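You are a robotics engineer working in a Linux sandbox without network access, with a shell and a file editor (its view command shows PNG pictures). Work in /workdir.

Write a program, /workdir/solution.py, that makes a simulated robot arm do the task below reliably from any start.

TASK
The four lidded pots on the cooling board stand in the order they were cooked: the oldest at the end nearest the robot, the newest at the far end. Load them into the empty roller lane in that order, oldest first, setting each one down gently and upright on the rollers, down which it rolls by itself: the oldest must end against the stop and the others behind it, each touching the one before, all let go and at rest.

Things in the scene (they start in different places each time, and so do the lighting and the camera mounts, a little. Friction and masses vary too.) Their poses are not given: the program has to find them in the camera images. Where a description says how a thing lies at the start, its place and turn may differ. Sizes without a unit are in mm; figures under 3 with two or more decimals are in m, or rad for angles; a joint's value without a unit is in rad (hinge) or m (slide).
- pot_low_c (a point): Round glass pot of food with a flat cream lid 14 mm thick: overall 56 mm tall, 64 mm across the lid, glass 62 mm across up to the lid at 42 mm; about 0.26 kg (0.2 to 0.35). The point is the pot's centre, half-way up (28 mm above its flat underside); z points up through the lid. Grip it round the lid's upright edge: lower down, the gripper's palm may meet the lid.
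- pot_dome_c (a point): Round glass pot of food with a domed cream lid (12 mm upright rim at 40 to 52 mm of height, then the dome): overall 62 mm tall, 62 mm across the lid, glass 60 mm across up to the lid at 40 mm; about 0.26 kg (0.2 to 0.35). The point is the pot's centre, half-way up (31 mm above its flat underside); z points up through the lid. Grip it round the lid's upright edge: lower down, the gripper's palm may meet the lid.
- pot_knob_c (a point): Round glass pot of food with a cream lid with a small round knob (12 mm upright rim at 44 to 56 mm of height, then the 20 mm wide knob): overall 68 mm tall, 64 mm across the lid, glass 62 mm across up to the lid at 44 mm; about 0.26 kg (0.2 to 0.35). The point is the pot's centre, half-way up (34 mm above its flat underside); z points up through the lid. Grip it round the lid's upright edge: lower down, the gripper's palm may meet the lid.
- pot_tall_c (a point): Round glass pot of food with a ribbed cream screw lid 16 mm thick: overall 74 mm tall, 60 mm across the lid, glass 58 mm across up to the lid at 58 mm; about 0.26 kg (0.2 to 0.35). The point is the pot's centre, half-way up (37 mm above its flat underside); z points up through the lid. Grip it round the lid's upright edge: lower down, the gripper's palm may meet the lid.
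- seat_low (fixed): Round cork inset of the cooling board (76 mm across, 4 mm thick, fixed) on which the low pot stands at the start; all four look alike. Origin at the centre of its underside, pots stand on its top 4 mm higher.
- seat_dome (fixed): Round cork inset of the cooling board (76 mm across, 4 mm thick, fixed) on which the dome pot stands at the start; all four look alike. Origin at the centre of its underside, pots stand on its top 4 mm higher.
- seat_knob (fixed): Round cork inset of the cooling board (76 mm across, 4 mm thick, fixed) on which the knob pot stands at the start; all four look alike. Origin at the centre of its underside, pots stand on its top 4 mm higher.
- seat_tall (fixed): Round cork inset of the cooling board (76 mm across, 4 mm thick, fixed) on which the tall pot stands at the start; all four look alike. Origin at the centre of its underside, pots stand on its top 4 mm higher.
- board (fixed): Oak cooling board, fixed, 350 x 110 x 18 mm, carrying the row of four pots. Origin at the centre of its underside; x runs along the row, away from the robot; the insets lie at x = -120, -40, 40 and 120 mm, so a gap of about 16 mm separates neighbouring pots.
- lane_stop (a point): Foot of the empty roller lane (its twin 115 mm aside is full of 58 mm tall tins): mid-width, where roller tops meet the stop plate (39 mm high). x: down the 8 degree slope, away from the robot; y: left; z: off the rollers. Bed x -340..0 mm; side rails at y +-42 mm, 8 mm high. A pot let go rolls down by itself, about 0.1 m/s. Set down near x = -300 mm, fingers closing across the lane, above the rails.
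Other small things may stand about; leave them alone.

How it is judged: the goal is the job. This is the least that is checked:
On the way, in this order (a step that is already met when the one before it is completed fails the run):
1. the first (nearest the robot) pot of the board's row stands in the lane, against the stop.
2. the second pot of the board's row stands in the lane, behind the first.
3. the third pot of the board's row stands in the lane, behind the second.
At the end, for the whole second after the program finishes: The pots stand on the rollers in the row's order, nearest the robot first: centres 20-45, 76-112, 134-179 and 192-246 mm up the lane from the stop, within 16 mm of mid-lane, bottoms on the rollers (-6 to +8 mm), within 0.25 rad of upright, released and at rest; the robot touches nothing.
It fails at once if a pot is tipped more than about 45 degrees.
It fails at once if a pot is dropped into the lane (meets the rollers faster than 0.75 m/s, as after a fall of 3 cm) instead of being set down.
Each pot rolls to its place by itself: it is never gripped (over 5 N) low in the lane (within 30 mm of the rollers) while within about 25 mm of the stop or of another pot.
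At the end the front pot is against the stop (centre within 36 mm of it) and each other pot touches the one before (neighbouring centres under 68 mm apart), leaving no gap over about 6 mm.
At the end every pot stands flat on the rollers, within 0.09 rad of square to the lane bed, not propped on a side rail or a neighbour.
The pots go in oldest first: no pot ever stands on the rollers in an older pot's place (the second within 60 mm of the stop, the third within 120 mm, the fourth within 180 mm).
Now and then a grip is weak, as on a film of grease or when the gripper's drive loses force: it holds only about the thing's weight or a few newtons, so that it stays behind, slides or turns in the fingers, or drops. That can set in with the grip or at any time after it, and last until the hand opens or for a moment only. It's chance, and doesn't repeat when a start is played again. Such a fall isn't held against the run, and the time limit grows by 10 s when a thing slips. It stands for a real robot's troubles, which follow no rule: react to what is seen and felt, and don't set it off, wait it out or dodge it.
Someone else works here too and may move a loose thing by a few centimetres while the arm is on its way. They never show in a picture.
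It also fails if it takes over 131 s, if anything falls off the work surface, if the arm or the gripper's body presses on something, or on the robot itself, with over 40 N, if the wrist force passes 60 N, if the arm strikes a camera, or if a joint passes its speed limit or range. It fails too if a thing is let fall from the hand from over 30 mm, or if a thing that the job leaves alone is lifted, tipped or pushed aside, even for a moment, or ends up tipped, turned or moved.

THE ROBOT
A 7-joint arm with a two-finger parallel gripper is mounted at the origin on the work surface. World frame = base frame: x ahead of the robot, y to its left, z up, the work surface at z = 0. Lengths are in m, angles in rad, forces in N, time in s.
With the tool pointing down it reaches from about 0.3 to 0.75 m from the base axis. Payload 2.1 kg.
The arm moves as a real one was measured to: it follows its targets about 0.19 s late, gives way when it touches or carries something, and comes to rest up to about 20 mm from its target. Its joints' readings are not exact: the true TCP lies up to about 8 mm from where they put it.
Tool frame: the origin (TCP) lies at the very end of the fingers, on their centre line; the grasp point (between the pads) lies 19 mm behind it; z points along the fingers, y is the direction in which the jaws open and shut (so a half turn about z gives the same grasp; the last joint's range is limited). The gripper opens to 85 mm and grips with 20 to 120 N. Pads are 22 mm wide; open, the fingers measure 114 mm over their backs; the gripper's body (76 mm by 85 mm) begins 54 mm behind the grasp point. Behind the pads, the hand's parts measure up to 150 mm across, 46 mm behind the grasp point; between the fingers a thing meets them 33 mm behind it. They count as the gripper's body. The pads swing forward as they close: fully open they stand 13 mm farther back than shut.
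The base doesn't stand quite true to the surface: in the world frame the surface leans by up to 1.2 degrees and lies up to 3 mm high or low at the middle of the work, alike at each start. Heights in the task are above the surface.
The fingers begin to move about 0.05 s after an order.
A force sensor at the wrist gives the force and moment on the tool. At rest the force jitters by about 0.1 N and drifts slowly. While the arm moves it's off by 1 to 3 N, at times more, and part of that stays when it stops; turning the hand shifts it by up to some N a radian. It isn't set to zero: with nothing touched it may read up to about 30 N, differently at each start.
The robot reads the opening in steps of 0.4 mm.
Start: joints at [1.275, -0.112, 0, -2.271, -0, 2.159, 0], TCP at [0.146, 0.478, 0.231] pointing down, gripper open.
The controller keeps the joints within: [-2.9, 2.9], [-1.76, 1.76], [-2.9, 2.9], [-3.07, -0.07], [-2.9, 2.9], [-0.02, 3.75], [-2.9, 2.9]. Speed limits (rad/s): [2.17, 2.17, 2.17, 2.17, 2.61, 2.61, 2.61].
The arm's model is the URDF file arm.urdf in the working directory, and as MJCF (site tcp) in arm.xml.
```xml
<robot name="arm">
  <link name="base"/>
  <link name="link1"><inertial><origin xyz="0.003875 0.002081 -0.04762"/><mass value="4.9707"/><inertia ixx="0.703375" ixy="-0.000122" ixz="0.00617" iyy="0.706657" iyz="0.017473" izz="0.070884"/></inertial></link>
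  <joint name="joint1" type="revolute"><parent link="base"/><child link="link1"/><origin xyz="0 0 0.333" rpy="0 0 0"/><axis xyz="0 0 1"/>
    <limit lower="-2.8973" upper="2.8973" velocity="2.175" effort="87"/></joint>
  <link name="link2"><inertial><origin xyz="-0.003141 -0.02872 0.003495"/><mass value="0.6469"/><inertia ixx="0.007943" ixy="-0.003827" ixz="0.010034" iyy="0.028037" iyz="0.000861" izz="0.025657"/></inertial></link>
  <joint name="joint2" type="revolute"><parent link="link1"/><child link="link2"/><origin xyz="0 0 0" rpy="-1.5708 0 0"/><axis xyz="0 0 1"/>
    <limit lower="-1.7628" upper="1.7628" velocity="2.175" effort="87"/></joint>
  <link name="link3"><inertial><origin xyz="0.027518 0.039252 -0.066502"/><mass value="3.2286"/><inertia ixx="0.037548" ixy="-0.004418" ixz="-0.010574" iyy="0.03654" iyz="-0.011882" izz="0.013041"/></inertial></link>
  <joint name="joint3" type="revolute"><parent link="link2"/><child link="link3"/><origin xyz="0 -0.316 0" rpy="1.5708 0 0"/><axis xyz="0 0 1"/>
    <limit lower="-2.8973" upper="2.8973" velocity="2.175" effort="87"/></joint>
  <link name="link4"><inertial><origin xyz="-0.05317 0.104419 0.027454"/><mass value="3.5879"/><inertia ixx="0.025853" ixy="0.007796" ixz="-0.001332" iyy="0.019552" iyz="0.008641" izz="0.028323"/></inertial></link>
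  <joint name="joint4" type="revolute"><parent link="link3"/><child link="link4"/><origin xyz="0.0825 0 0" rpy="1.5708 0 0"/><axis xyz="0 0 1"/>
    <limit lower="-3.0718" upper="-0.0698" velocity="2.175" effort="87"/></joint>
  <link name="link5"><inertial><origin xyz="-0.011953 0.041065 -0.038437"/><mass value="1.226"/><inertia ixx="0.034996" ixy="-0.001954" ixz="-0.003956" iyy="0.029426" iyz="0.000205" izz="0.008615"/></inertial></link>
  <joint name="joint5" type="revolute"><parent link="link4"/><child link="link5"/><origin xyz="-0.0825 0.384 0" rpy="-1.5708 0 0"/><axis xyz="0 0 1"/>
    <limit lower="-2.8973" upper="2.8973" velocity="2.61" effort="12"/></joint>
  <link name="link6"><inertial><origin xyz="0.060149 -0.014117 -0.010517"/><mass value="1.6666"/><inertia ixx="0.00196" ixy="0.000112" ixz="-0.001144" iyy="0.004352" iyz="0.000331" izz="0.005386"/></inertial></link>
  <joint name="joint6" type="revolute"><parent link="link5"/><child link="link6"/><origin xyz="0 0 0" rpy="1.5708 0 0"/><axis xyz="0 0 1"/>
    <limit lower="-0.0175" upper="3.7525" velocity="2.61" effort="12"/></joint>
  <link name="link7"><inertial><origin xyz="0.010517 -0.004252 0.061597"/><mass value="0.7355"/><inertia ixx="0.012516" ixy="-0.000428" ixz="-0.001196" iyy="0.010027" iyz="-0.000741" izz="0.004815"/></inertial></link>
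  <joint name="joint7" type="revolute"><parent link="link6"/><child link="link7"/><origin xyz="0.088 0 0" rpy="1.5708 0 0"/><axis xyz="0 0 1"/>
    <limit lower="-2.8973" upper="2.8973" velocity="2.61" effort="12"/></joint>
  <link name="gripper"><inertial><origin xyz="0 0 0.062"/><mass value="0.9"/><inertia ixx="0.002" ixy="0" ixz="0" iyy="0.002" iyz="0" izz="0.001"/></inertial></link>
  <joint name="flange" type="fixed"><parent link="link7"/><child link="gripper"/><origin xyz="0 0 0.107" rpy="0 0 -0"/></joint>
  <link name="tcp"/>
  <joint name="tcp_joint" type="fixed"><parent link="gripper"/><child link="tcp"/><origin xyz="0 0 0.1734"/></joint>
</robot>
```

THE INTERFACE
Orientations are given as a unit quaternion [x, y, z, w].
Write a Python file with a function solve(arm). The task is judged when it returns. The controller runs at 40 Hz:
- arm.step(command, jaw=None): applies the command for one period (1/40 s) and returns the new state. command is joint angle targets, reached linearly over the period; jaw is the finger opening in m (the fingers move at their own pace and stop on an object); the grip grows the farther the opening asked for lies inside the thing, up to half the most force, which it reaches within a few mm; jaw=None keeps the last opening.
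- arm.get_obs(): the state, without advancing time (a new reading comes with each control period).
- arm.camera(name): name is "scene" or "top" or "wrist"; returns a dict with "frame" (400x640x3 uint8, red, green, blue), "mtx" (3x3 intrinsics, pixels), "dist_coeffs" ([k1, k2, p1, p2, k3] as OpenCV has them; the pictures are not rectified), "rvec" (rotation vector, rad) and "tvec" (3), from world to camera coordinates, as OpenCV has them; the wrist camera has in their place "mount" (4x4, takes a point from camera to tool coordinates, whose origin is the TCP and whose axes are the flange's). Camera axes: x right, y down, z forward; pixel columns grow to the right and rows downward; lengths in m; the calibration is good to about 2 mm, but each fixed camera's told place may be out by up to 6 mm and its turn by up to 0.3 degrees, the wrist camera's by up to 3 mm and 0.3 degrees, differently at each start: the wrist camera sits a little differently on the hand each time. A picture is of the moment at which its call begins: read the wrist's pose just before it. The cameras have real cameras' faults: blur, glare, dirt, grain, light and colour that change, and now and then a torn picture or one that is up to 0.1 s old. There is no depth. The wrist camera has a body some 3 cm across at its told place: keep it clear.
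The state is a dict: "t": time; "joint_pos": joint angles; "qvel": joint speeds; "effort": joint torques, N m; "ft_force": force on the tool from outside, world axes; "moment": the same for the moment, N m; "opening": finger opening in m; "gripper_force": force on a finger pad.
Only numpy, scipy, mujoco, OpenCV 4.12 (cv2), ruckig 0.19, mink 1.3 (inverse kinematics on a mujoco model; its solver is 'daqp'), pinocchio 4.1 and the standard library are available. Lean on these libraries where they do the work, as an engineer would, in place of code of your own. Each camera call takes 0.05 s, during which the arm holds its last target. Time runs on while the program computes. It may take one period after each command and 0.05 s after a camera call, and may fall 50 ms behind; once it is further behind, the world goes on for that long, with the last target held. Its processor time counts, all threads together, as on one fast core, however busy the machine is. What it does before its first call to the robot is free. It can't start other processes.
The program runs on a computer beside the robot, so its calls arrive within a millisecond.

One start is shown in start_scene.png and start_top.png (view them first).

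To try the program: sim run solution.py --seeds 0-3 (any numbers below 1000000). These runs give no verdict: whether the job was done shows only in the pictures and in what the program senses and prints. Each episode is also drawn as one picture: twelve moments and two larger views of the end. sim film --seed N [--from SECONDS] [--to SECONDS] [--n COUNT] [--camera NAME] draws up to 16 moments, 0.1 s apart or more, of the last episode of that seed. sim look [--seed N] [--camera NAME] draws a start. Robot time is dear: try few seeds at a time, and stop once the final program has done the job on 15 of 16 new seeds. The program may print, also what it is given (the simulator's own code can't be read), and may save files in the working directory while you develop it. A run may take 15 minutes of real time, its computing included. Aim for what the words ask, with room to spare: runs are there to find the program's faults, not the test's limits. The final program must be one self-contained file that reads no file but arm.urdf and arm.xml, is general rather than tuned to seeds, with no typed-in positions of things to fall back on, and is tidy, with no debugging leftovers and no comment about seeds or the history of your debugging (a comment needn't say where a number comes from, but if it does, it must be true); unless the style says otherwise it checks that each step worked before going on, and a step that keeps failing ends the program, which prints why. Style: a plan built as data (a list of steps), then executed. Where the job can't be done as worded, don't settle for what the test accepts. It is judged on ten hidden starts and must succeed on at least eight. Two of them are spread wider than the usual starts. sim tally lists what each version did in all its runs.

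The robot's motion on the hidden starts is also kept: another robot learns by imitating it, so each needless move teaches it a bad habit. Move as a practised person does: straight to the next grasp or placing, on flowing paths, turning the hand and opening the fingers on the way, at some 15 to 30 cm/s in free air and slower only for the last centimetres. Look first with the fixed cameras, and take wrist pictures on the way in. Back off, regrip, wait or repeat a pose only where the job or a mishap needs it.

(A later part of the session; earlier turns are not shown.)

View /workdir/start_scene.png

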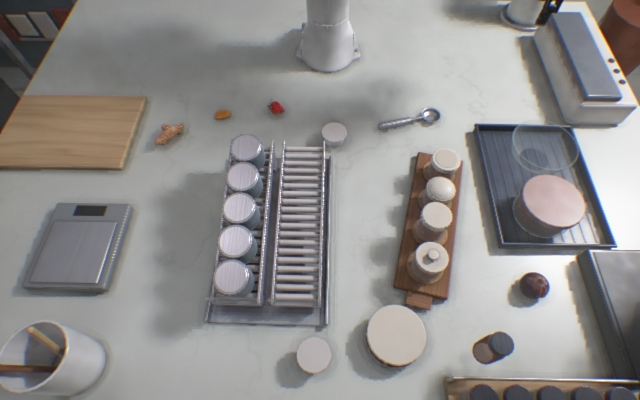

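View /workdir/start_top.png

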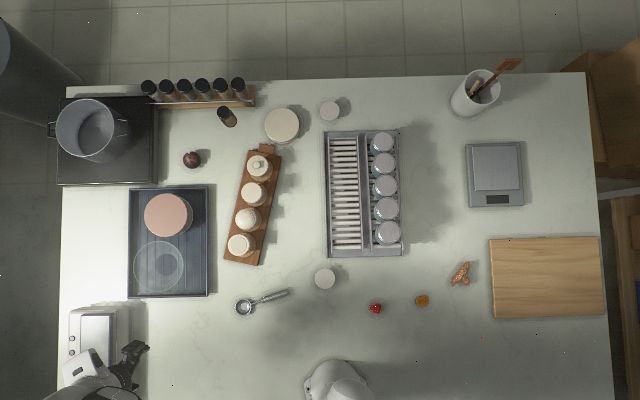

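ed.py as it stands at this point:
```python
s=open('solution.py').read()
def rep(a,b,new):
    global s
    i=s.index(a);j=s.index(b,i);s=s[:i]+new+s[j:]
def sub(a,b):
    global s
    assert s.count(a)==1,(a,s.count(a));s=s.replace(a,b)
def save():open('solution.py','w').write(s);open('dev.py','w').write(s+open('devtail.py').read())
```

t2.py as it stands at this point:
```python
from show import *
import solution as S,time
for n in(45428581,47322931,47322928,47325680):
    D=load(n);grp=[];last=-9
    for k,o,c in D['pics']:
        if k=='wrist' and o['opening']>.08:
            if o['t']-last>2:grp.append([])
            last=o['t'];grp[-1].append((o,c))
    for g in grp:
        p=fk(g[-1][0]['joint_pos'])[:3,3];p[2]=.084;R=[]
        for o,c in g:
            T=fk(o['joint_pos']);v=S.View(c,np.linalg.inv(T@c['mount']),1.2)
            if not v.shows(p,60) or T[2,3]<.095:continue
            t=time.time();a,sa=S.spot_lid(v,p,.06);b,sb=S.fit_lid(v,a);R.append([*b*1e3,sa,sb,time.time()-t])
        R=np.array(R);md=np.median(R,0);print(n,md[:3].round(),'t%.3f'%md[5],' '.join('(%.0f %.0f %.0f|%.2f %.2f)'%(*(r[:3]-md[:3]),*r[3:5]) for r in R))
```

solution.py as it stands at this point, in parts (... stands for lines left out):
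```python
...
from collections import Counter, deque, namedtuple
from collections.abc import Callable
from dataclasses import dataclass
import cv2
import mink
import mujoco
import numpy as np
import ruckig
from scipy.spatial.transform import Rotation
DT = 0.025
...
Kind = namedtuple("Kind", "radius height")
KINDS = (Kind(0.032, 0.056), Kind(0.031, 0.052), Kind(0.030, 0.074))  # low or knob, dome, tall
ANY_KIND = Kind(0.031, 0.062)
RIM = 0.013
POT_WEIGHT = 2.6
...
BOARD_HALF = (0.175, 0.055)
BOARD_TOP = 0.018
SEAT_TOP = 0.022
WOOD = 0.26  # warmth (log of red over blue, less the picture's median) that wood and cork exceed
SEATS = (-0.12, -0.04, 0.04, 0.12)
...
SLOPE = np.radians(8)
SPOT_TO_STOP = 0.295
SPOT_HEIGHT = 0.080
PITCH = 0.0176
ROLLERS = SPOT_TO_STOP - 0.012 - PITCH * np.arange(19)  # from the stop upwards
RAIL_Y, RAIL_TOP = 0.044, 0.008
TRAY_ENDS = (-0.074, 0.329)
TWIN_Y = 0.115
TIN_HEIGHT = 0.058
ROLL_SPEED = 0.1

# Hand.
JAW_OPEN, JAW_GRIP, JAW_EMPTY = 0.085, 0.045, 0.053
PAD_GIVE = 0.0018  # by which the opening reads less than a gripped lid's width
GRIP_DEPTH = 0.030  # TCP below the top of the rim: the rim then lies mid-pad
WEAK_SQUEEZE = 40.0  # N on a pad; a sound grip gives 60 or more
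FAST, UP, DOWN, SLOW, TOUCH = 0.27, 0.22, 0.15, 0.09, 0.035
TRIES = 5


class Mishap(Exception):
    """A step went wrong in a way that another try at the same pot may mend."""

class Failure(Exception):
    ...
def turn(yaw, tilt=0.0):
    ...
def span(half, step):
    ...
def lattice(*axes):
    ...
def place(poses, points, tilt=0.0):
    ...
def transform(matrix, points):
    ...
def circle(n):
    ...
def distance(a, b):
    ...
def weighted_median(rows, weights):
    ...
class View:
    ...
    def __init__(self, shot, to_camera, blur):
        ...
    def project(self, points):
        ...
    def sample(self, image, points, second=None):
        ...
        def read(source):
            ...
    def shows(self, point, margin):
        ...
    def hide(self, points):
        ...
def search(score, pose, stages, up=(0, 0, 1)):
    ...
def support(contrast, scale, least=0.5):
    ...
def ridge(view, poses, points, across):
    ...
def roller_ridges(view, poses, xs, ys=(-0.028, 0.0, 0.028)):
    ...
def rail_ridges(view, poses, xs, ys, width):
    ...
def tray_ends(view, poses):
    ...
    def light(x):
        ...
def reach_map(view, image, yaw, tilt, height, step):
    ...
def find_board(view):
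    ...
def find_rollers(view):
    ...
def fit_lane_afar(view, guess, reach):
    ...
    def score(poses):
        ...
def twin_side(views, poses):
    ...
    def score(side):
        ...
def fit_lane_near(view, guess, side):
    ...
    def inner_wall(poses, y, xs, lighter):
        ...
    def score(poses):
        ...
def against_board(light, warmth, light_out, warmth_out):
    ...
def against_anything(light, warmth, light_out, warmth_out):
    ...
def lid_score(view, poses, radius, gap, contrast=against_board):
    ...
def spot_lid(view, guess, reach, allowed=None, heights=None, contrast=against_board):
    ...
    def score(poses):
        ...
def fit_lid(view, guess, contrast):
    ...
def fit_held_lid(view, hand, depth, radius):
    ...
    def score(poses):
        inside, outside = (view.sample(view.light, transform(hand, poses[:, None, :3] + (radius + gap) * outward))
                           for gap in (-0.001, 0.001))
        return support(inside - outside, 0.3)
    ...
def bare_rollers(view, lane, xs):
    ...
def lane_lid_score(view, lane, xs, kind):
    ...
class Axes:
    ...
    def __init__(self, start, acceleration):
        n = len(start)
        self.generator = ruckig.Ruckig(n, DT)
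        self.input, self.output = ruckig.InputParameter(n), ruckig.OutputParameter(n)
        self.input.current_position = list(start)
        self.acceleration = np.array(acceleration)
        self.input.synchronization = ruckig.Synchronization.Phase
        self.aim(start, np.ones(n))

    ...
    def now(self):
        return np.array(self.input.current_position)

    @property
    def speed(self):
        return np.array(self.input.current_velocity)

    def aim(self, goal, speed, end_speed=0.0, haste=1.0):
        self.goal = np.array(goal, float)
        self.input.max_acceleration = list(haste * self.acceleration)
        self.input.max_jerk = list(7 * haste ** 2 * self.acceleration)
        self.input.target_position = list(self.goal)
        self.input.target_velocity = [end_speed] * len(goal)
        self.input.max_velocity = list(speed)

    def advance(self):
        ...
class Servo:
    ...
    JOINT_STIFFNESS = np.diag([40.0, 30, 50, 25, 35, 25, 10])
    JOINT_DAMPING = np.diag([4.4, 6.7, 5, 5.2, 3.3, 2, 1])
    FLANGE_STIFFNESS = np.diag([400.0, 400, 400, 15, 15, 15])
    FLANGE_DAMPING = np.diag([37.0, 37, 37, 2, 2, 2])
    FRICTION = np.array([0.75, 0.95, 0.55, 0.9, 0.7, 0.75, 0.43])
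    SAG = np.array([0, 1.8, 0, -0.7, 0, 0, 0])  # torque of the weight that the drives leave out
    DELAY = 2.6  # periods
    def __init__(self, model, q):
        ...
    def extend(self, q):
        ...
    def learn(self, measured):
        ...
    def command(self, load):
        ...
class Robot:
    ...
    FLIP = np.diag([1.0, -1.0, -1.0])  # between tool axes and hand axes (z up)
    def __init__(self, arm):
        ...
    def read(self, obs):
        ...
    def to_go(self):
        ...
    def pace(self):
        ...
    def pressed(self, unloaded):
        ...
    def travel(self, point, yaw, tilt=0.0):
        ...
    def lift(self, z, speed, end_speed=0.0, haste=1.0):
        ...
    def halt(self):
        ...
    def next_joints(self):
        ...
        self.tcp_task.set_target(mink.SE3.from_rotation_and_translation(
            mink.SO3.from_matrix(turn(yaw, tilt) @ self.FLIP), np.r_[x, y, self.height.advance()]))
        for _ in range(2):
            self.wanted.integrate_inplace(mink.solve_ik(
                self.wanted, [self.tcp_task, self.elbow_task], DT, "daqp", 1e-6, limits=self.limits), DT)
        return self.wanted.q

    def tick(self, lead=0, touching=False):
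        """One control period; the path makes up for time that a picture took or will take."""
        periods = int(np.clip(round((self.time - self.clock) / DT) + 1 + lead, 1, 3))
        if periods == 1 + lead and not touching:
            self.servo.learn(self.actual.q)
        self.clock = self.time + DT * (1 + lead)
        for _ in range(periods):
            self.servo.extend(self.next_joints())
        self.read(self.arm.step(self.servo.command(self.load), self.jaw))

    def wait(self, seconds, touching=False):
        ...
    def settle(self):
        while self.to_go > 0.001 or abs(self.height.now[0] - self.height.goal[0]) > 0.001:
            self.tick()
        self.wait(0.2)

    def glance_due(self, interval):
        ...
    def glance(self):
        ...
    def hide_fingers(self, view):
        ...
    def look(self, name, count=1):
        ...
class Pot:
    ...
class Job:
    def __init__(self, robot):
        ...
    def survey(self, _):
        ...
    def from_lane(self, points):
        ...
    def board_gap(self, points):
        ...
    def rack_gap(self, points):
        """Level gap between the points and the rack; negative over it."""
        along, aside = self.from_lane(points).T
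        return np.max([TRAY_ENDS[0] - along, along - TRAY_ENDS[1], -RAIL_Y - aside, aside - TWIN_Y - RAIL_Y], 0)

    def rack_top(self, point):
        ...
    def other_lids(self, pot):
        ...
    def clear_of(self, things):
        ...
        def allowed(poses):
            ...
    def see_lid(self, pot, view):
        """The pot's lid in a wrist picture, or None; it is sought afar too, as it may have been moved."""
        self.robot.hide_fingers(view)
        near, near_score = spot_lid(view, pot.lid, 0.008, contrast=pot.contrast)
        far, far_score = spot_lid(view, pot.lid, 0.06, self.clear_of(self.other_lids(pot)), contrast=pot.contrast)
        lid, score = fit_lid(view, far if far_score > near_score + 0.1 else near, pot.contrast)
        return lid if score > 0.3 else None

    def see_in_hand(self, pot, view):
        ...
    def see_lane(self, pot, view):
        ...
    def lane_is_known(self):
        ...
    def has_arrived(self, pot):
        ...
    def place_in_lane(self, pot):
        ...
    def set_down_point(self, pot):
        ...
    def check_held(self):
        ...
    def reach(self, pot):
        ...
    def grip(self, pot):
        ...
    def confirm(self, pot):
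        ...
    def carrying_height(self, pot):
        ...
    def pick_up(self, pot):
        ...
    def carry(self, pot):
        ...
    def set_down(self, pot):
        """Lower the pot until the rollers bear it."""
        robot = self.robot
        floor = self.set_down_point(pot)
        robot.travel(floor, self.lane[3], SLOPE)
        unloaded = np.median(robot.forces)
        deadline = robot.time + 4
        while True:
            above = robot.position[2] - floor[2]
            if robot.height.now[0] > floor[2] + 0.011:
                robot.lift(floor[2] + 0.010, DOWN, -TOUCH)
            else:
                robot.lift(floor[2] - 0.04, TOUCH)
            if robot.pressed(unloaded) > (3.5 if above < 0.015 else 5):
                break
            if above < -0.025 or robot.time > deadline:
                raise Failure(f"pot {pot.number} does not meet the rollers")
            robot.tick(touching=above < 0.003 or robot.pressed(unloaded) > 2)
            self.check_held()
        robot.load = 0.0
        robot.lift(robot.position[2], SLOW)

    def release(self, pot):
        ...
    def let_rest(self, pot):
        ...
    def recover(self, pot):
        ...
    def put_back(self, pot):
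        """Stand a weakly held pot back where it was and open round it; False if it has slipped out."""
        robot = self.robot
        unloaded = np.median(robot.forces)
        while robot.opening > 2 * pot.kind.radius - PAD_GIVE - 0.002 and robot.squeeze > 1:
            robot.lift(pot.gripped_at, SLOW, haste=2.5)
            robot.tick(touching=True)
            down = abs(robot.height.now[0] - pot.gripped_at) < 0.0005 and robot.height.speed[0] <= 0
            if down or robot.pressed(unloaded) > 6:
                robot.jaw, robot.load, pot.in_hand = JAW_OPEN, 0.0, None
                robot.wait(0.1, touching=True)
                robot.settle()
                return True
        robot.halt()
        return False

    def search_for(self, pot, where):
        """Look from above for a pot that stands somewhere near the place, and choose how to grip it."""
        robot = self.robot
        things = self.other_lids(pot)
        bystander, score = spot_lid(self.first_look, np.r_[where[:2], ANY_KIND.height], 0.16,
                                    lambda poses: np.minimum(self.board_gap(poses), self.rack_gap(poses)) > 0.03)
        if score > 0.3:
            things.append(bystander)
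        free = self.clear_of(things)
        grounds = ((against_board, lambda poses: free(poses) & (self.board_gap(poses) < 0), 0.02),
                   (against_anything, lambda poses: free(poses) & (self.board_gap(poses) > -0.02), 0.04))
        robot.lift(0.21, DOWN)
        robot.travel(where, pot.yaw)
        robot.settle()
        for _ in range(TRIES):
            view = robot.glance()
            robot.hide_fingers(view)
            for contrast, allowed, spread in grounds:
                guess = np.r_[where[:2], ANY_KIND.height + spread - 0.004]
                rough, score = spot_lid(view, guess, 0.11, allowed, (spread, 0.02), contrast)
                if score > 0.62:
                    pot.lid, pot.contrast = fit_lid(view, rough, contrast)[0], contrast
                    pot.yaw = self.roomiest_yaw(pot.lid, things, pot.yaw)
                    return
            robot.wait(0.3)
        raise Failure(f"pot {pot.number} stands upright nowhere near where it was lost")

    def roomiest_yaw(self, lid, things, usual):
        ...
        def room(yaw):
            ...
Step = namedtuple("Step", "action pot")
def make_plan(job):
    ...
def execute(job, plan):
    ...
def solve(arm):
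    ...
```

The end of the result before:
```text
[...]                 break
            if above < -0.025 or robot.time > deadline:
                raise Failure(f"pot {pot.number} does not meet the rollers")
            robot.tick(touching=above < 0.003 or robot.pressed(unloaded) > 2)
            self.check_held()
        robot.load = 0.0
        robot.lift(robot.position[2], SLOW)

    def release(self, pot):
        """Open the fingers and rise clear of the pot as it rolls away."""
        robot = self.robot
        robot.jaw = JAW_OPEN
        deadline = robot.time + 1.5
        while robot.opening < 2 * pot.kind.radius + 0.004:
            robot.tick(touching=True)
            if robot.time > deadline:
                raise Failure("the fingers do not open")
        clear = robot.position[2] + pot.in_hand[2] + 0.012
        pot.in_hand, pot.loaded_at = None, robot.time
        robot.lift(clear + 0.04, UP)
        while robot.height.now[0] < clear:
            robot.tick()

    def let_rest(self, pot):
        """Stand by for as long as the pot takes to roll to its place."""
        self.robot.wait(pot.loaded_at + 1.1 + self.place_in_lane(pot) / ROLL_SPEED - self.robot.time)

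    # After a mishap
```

```bash
cd /workdir && python - <<'E'
from ed import *
sub('''        inside, outside = (view.sample(view.light, transform(hand, poses[:, None, :3] + (radius + gap) * outward))
                           for gap in (-0.001, 0.001))
''','''        rings = (poses[:, None, :3] + (radius + gap) * outward for gap in (-0.001, 0.001))
        inside, outside = (view.sample(view.light, transform(hand, ring)) for ring in rings)
''')
sub('''        return np.max([TRAY_ENDS[0] - along, along - TRAY_ENDS[1], -RAIL_Y - aside, aside - TWIN_Y - RAIL_Y], 0)
''','''        return np.max([TRAY_ENDS[0] - along, along - TRAY_ENDS[1],
                       -RAIL_Y - aside, aside - TWIN_Y - RAIL_Y], 0)
''')
sub('''        far, far_score = spot_lid(view, pot.lid, 0.06, self.clear_of(self.other_lids(pot)), contrast=pot.contrast)
''','''        free = self.clear_of(self.other_lids(pot))
        far, far_score = spot_lid(view, pot.lid, 0.06, free, contrast=pot.contrast)
''')
sub('''        bystander, score = spot_lid(self.first_look, np.r_[where[:2], ANY_KIND.height], 0.16,
                                    lambda poses: np.minimum(self.board_gap(poses), self.rack_gap(poses)) > 0.03)
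''','''        bystander, score = spot_lid(
            self.first_look, np.r_[where[:2], ANY_KIND.height], 0.16,
            lambda poses: np.minimum(self.board_gap(poses), self.rack_gap(poses)) > 0.03)
''')
sub('''            if robot.pressed(unloaded) > (3.5 if above < 0.015 else 5):
                break
''','''            pressed = robot.pressed(unloaded)
            if pressed > (3.5 if above < 0.015 else 5):
                break
''')
sub("above < 0.003 or robot.pressed(unloaded) > 2)","above < 0.003 or pressed > 2)")
sub('''    def tick(self, lead=0, touching=False):
        """One control period; the path makes up for time that a picture took or will take."""
''','''    def tick(self, lead=0, touching=False):
        """One control period; the path makes up for time that a picture took or will take.

        While the hand is touching something, the servo does not correct the position error.
        """
''')
sub("FAST, UP, DOWN, SLOW, TOUCH = 0.27, 0.22, 0.15, 0.09, 0.035","FAST, UP, DOWN, SLOW, TOUCH = 0.27, 0.22, 0.15, 0.09, 0.035  # speeds")
save()
E
md5sum solution.py; sim run solution.py --seeds 100-107 > f1.txt 2>&1; cat f1.txt | sed 's/peaks.*limit)//'
```

```text
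84d221801cdf69067063ebdfea752b1a  solution.py
seed 100: ran (29.97 s, 0.14 s of it while the program computed)
  : {'wrist_N': 6.02, 'joint_speed': 0.33}
  printed:
    3.6 s, pot 1: the grip is weak
    All four pots are in the lane.
seed 101: ran (30.95 s, 0.12 s of it while the program computed)
  : {'wrist_N': 6.94, 'joint_speed': 0.32}
  printed:
    All four pots are in the lane.
seed 102: ran (31.74 s, 0.14 s of it while the program computed)
  : {'wrist_N': 7.1, 'joint_speed': 0.37}
  printed:
    All four pots are in the lane.
seed 103: ran (31.16 s, 0.13 s of it while the program computed)
  : {'wrist_N': 7.82, 'joint_speed': 0.33}
  printed:
    All four pots are in the lane.
seed 104: ran (33.53 s, 0.13 s of it while the program computed)
  : {'wrist_N': 7.47, 'joint_speed': 0.33}
  printed:
    All four pots are in the lane.
seed 105: ran (28.92 s, 0.12 s of it while the program computed)
  : {'wrist_N': 5.83, 'joint_speed': 0.42}
  printed:
    15.4 s, pot 3: the grip is weak
    All four pots are in the lane.
seed 106: ran (31.8 s, 0.12 s of it while the program computed)
  : {'wrist_N': 6.83, 'joint_speed': 0.31}
  printed:
    17.0 s, pot 3: the grip is weak
    All four pots are in the lane.
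seed 107: ran (27.92 s, 0.12 s of it while the program computed)
  : {'wrist_N': 6.44, 'joint_speed': 0.42}
  printed:
    All four pots are in the lane.
seed 100 drawn, picture: /workdir/pics/film_71_100.png
seed 101 drawn, picture: /workdir/pics/film_71_101.png
seed 102 drawn, picture: /workdir/pics/film_71_102.png
seed 103 drawn, picture: /workdir/pics/film_71_103.png
seed 104 drawn, picture: /workdir/pics/film_71_104.png
seed 105 drawn, picture: /workdir/pics/film_71_105.png
seed 106 drawn, picture: /workdir/pics/film_71_106.png
seed 107 drawn, picture: /workdir/pics/film_71_107.png
8 run
```

View /workdir/pics/film_71_100.png

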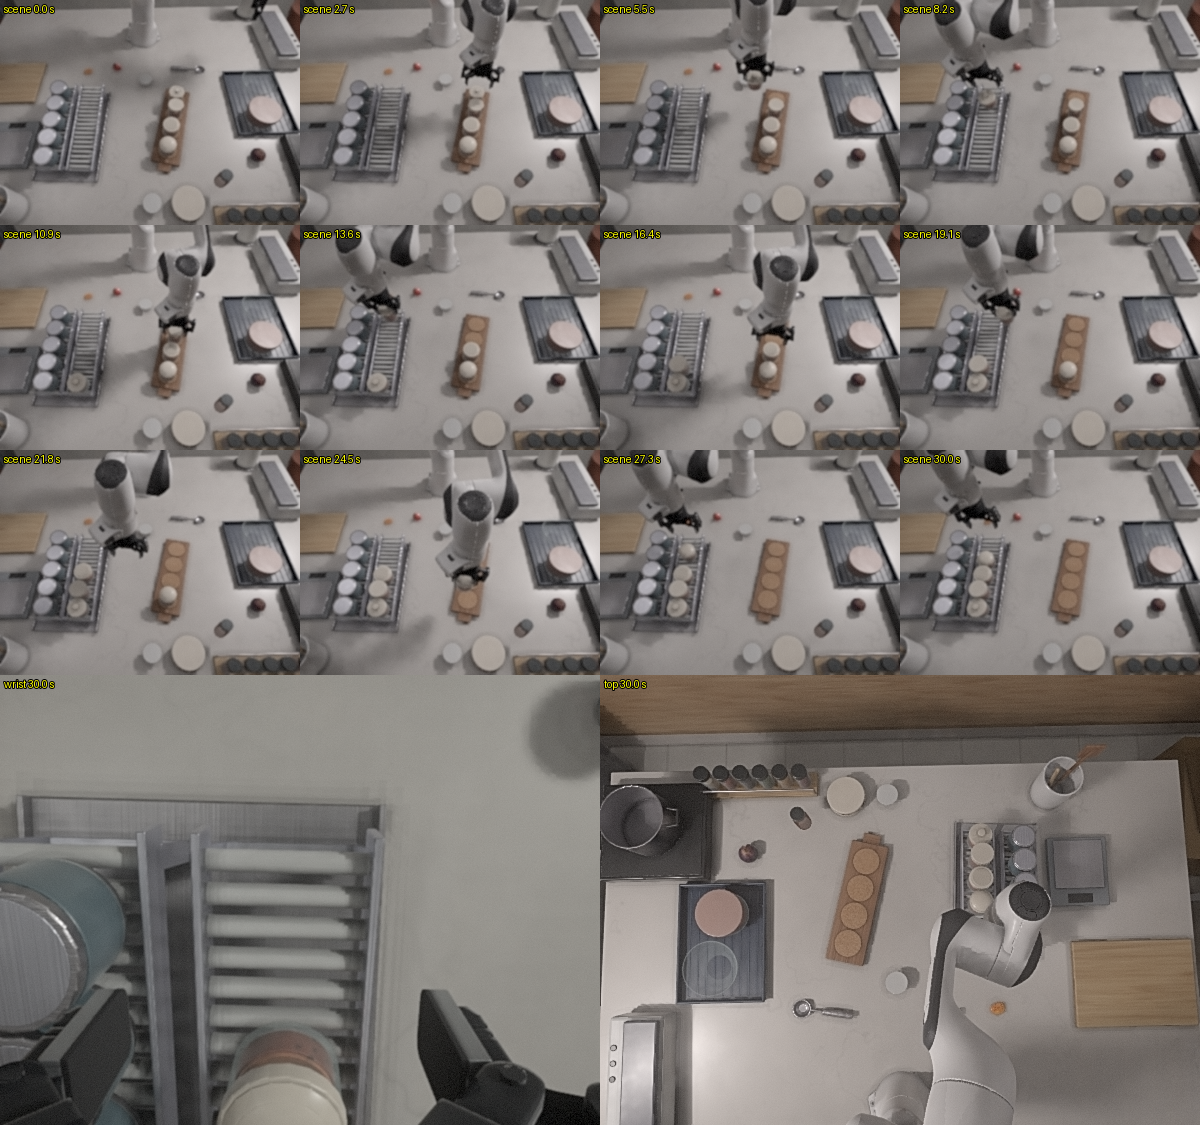

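```bash
cd /workdir && sim run solution.py --seeds 108-115 > f2.txt 2>&1; cat f2.txt | sed 's/peaks.*limit)//' | grep -v drawn; cat > ends.py <<'E'
import cv2,glob,numpy as np,sys
out=[]
for s in range(int(sys.argv[1]),int(sys.argv[2])+1):
    im=cv2.imread(sorted(glob.glob(f'pics/film_*_{s}.png'))[-1])
    top=im[675+110:675+340,600+160:600+500]
    sc=im[450+60:450+200,900+10:900+240]
    t=np.hstack([cv2.resize(top,None,fx=1.45,fy=1.45,interpolation=cv2.INTER_CUBIC)[:330],cv2.resize(sc,(400,330),interpolation=cv2.INTER_CUBIC)])
    out.append(cv2.putText(t,str(s),(5,25),0,.8,(0,0,255),2))
cv2.imwrite(sys.argv[3],np.vstack([np.hstack(out[i:i+2]) for i in range(0,len(out),2)]))
E
python ends.py 100 107 e1.png; python ends.py 108 115 e2.png
```

View /workdir/e1.png

View /workdir/e2.png

```text
seed 108: ran (32.81 s, 0.13 s of it while the program computed)
  : {'wrist_N': 7.44, 'joint_speed': 0.37}
  printed:
    All four pots are in the lane.
seed 109: ran (31.87 s, 0.12 s of it while the program computed)
  : {'wrist_N': 7.34, 'joint_speed': 0.35}
  printed:
    All four pots are in the lane.
seed 110: ran (29.55 s, 0.12 s of it while the program computed)
  : {'wrist_N': 5.98, 'joint_speed': 0.41}
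  printed:
    All four pots are in the lane.
seed 111: ran (26.81 s, 0.13 s of it while the program computed)
  : {'wrist_N': 6.24, 'joint_speed': 0.43}
  printed:
    All four pots are in the lane.
seed 112: ran (28.17 s, 0.12 s of it while the program computed)
  : {'wrist_N': 6.15, 'joint_speed': 0.39}
  printed:
    All four pots are in the lane.
seed 113: stopped at 131.01 s: out of time (131.01 s, 0.12 s of it while the program computed)
  : {'wrist_N': 6.11, 'joint_speed': 0.34}
  printed:
    19.5 s, pot 4: the grip is weak
seed 114: ran (33.08 s, 0.13 s of it while the program computed)
  : {'wrist_N': 7.3, 'joint_speed': 0.33}
  printed:
    10.6 s, pot 2: the grip is weak
    All four pots are in the lane.
seed 115: ran (33.0 s, 0.12 s of it while the program computed)
  : {'wrist_N': 7.63, 'joint_speed': 0.32}
  printed:
    10.0 s, pot 2: the grip is weak
    25.1 s, pot 4: the grip is weak
    All four pots are in the lane.
8 run
```

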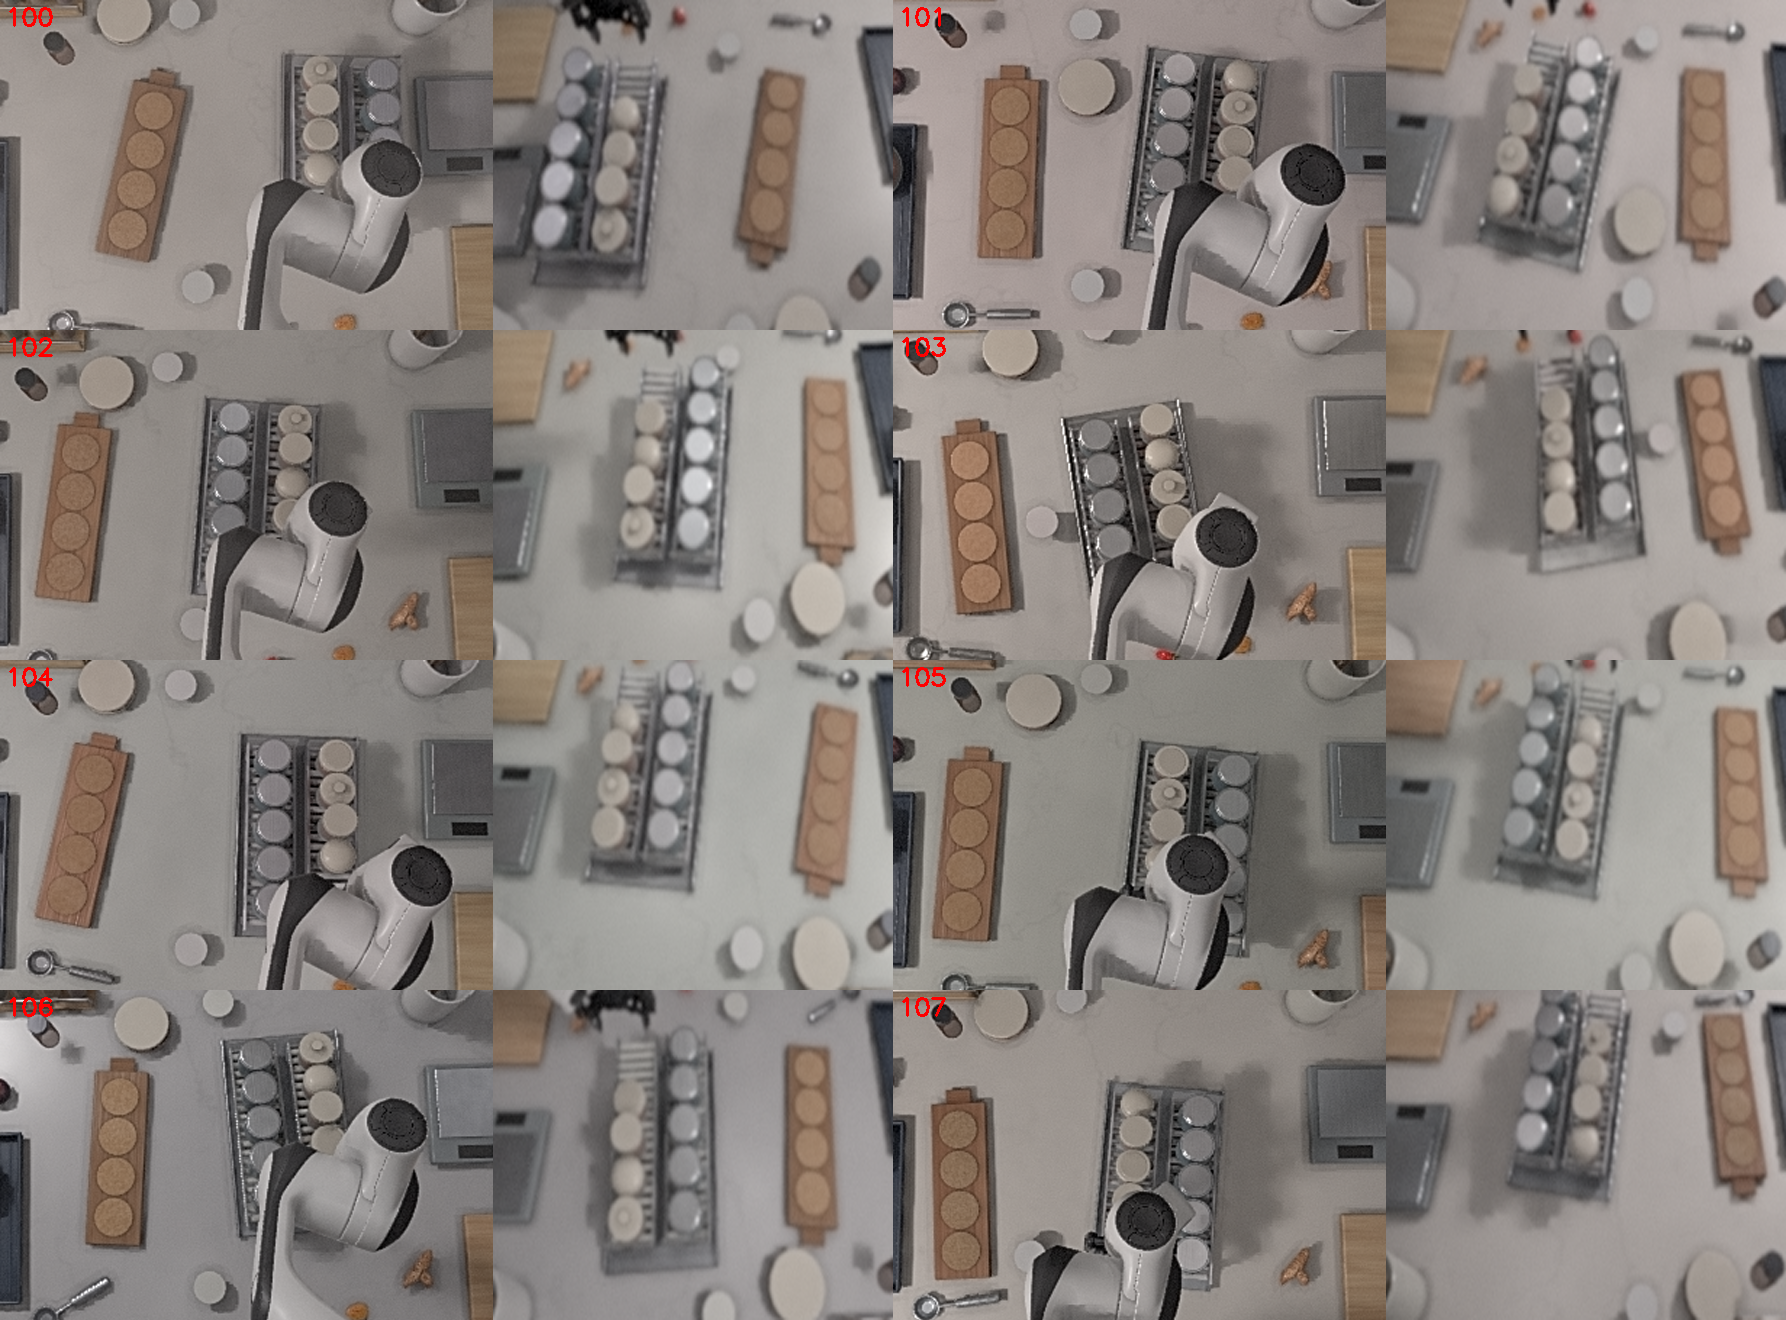

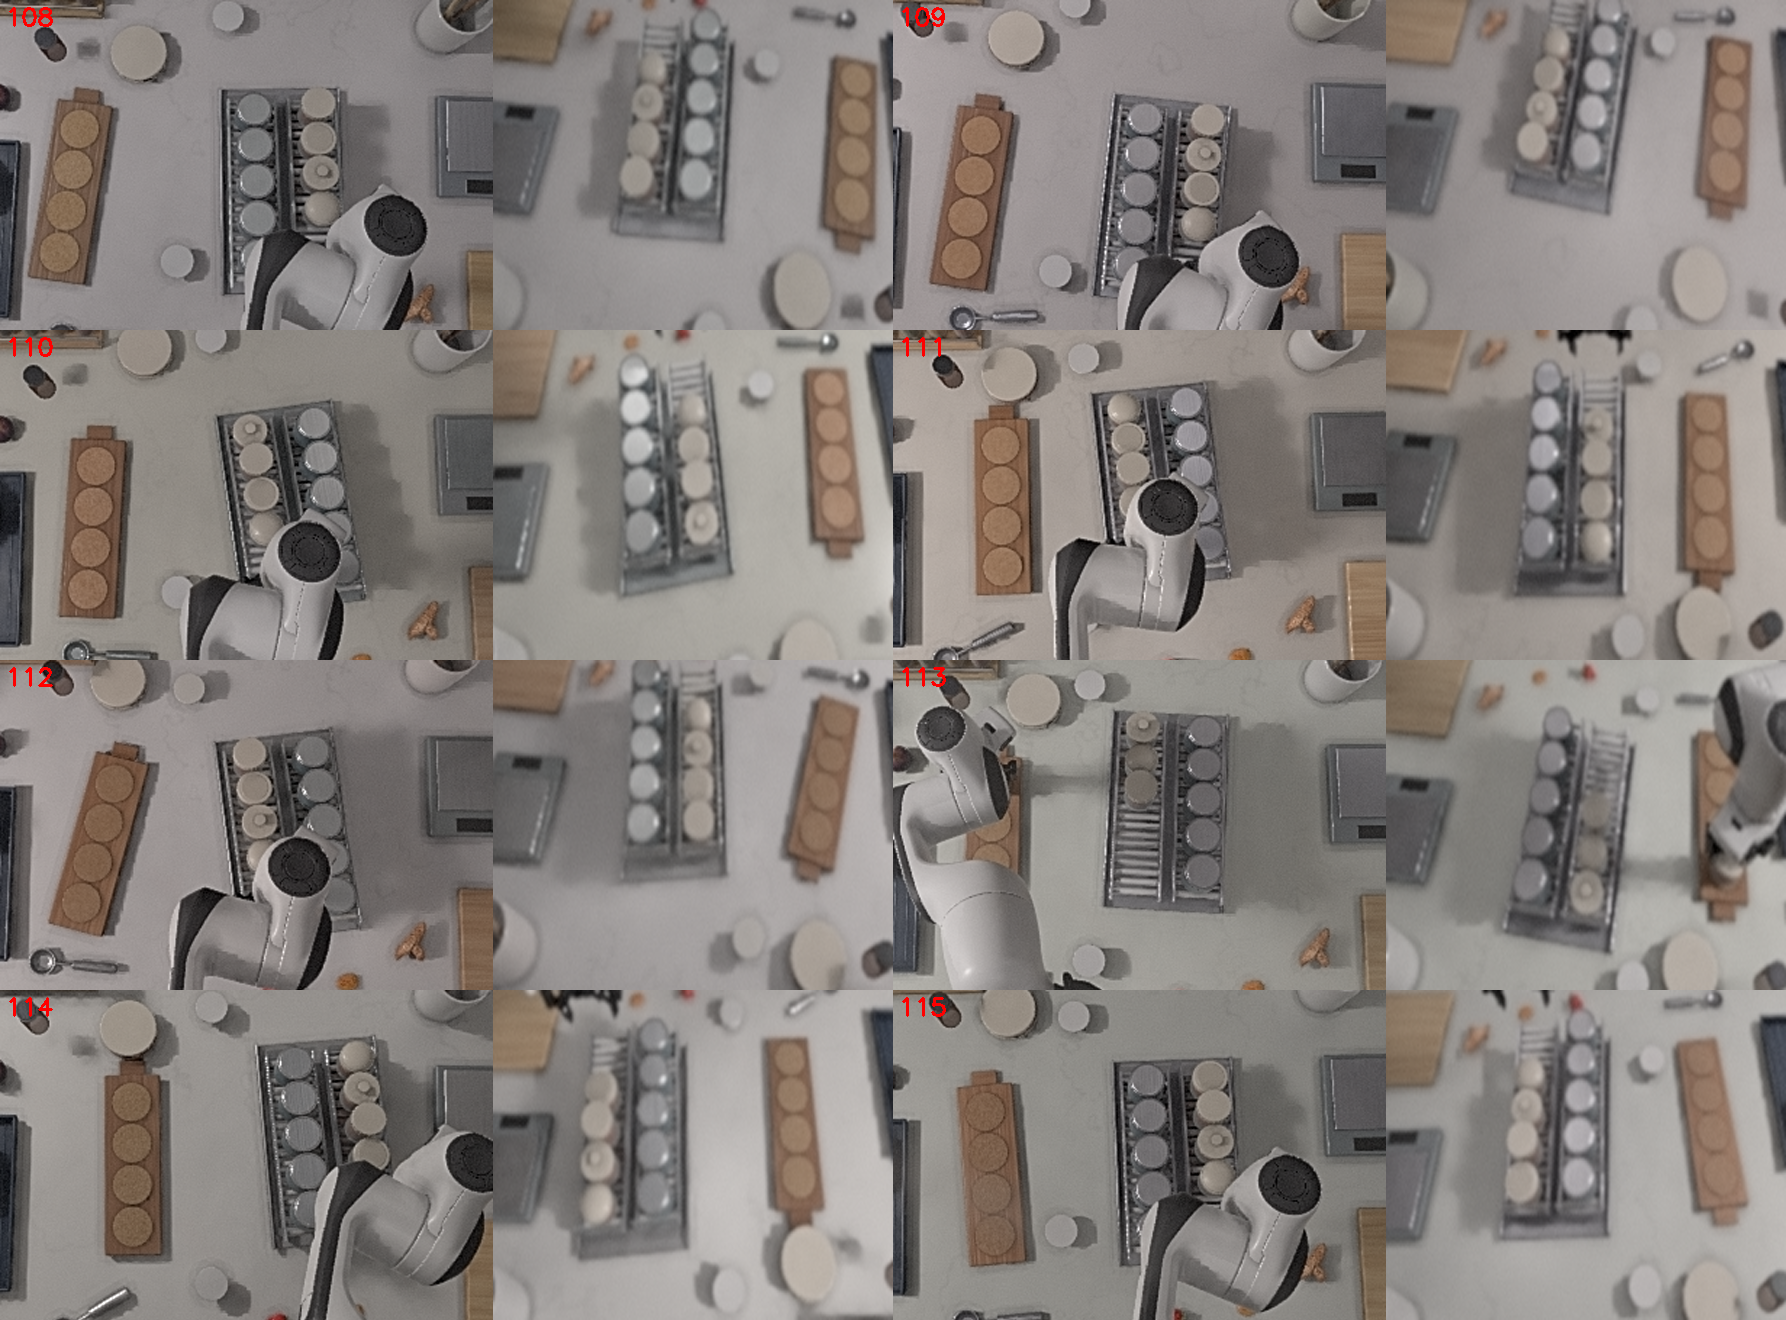

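```bash
cd /workdir && cat > t2.py <<'E'
import numpy as np, solution as S
rng=np.random.default_rng(0);hang=0;N=0;worst=0
for k in range(0,14):
  for _ in range(40):
    z=rng.uniform(.04,.07);a=S.Axes([z+rng.uniform(-.003,.003)],(0.8,))
    for i in range(k): a.aim([z+.11],[S.UP]);a.advance()
    for i in range(200):
        a.aim([z],[S.SLOW],0,2.5);a.advance()
        if abs(a.now[0]-z)<.0005 and a.speed[0]<=0:break
    else: hang+=1;last=(k,a.now[0]-z,a.speed[0])
    N+=1
print(hang,N,last if hang else '')
E
python t2.py; sim film --seed 113 --from 19.2 --to 21.4 --n 12 --camera wrist
```

```text
26 560 (4, np.float64(2.7269853042355408e-15), np.float64(1.101174218647106e-15))
picture: /workdir/pics/part_3_113.png
```

```bash
cd /workdir && python - <<'E'
from ed import *
sub('''    def aim(self, goal, speed, end_speed=0.0, haste=1.0):
''','''    @property
    def arrived(self):
        return np.abs(self.now - self.goal).max() < 0.001 and np.abs(self.speed).max() < 0.01

    def aim(self, goal, speed, end_speed=0.0, haste=1.0):
''')
sub('''            down = abs(robot.height.now[0] - pot.gripped_at) < 0.0005 and robot.height.speed[0] <= 0
            if down or robot.pressed(unloaded) > 6:''','''            if robot.height.arrived or robot.pressed(unloaded) > 6:''')
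sub("while self.to_go > 0.001 or abs(self.height.now[0] - self.height.goal[0]) > 0.001:","while not (self.level.arrived and self.height.arrived):")
save()
E
cat > t2.py <<'E'
import numpy as np, solution as S
rng=np.random.default_rng(0);n=[];m=[]
for k in range(0,16):
  for _ in range(200):
    z=rng.uniform(.04,.07);a=S.Axes([z+rng.uniform(-.003,.003)],(0.8,))
    for i in range(k): a.aim([z+.11],[S.UP]);a.advance()
    for i in range(400):
        a.aim([z],[S.SLOW],0,2.5);a.advance()
        if a.arrived:break
    n.append(i)
    b=S.Axes([.4,.2,0,0],(.7,.7,3,1.5));b.aim([*rng.uniform(-.3,.6,2),rng.uniform(-1,1),.14],[.2,.2,1.2,.5])
    for i in range(k*4):b.advance()
    b.aim(b.now+.25*b.speed,[.2,.2,1.2,.5])
    for i in range(400):
        b.advance()
        if b.arrived:break
    m.append(i)
print(max(n),max(m))
E
python t2.py; grep -n "while " solution.py
```

```text
513:        while not (self.level.arrived and self.height.arrived):
557:    in_hand: np.ndarray = None  # the lid's centre in hand axes, while it is held
695:        while True:
744:        while not self.has_arrived(pot):
758:        while robot.height.now[0] < pot.gripped_at + 0.04:
769:        while True:
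798:        while True:
819:        while robot.opening < 2 * pot.kind.radius + 0.004:
826:        while robot.height.now[0] < clear:
860:        while robot.opening > 2 * pot.kind.radius - PAD_GIVE - 0.002 and robot.squeeze > 1:
929:    while index < len(plan):
Traceback (most recent call last):
  File "/workdir/t2.py", line 15, in <module>
    b.advance()
    ~~~~~~~~~^^
  File "/workdir/solution.py", line 380, in advance
    self.generator.update(self.input, self.output)
    ~~~~~~~~~~~~~~~~~~~~~^^^^^^^^^^^^^^^^^^^^^^^^^
ruckig.RuckigError: 
[ruckig] error in step 2 in dof: 2 for t sync: 0.000000 input: 
inp.synchronization = Synchronization.Phase
inp.current_position = [0.5561796003280474, 0.3948560309910419, -0.931477289598602, 0.14]
inp.current_velocity = [1.942890293094024e-16, -6.938893903907228e-18, 4.163336342344337e-16, 0]
inp.current_acceleration = [0, 0, 0, 0]
inp.target_position = [0.5561796003280474, 0.3948560309910419, -0.9314772895986019, 0.14]
inp.target_velocity = [0, 0, 0, 0]
inp.target_acceleration = [0, 0, 0, 0]
inp.max_velocity = [0.2, 0.2, 1.2, 0.5]
inp.max_acceleration = [0.7, 0.7, 3, 1.5]
inp.max_jerk = [4.899999999999999, 4.899999999999999, 21, 10.5]
inp.max_position = [inf, inf, inf, inf]
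inp.min_position = [-inf, -inf, -inf, -inf]
```

```bash
cd /workdir && python - <<'E'
from ed import *
sub('''        self.input.synchronization = ruckig.Synchronization.Phase
''','')
sub('''        self.generator.update(self.input, self.output)
        self.output.pass_to_input(self.input)
        return self.now
''','''        """Move on by one period, the coordinates in step unless rounding errors rule that out."""
        try:
            self.input.synchronization = ruckig.Synchronization.Phase
            self.generator.update(self.input, self.output)
        except ruckig.RuckigError:
            self.input.synchronization = ruckig.Synchronization.No
            self.generator.update(self.input, self.output)
        self.output.pass_to_input(self.input)
        return self.now
''')
save()
E
cat > t3.py <<'E'
import numpy as np, solution as S, ruckig, collections
rng=np.random.default_rng(1);C=collections.Counter();worst=0;jump=0
class R(S.Robot):
    def __init__(s):
        s.level=S.Axes([.146,.478,1.27,0],(.7,.7,3,1.5));s.height=S.Axes([.23],(.8,))
for ep in range(1500):
    r=R()
    try:
      for leg in range(12):
        u=rng.random()
        if u<.3:r.halt()
        elif u<.6:g=r.level.goal;r.travel(g[:2]+rng.normal(0,10.**rng.uniform(-9,-2),2),g[2],g[3])
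        else:r.travel(rng.uniform(.1,.6,2),rng.uniform(-.5,.5),rng.choice([0,S.SLOPE]))
        u=rng.random()
        if u<.2:r.lift(r.height.now[0],S.SLOW,haste=rng.choice([1,2.5]))
        elif u<.4:r.lift(r.height.now[0]-rng.uniform(.001,.05),S.DOWN,-S.TOUCH)
        elif u<.9:r.lift(rng.uniform(.03,.25),rng.choice([S.UP,S.DOWN,S.SLOW,S.TOUCH]),haste=rng.choice([1,2.5]))
        for i in range(rng.choice([1,3,8,30,120])):
            p=r.level.now;r.level.advance();r.height.advance();C['n']+=1
            jump=max(jump,S.distance(p,r.level.now)/S.DT)
            if r.level.input.synchronization!=ruckig.Synchronization.Phase:C['fallback']+=1
    except Exception as e:C['err']+=1;err=e
print(C,jump,err if C['err'] else '')
E
python t2.py; python t3.py
```

```text
33 49
Counter({'n': 586769, 'fallback': 25}) 0.31758360485216147
```

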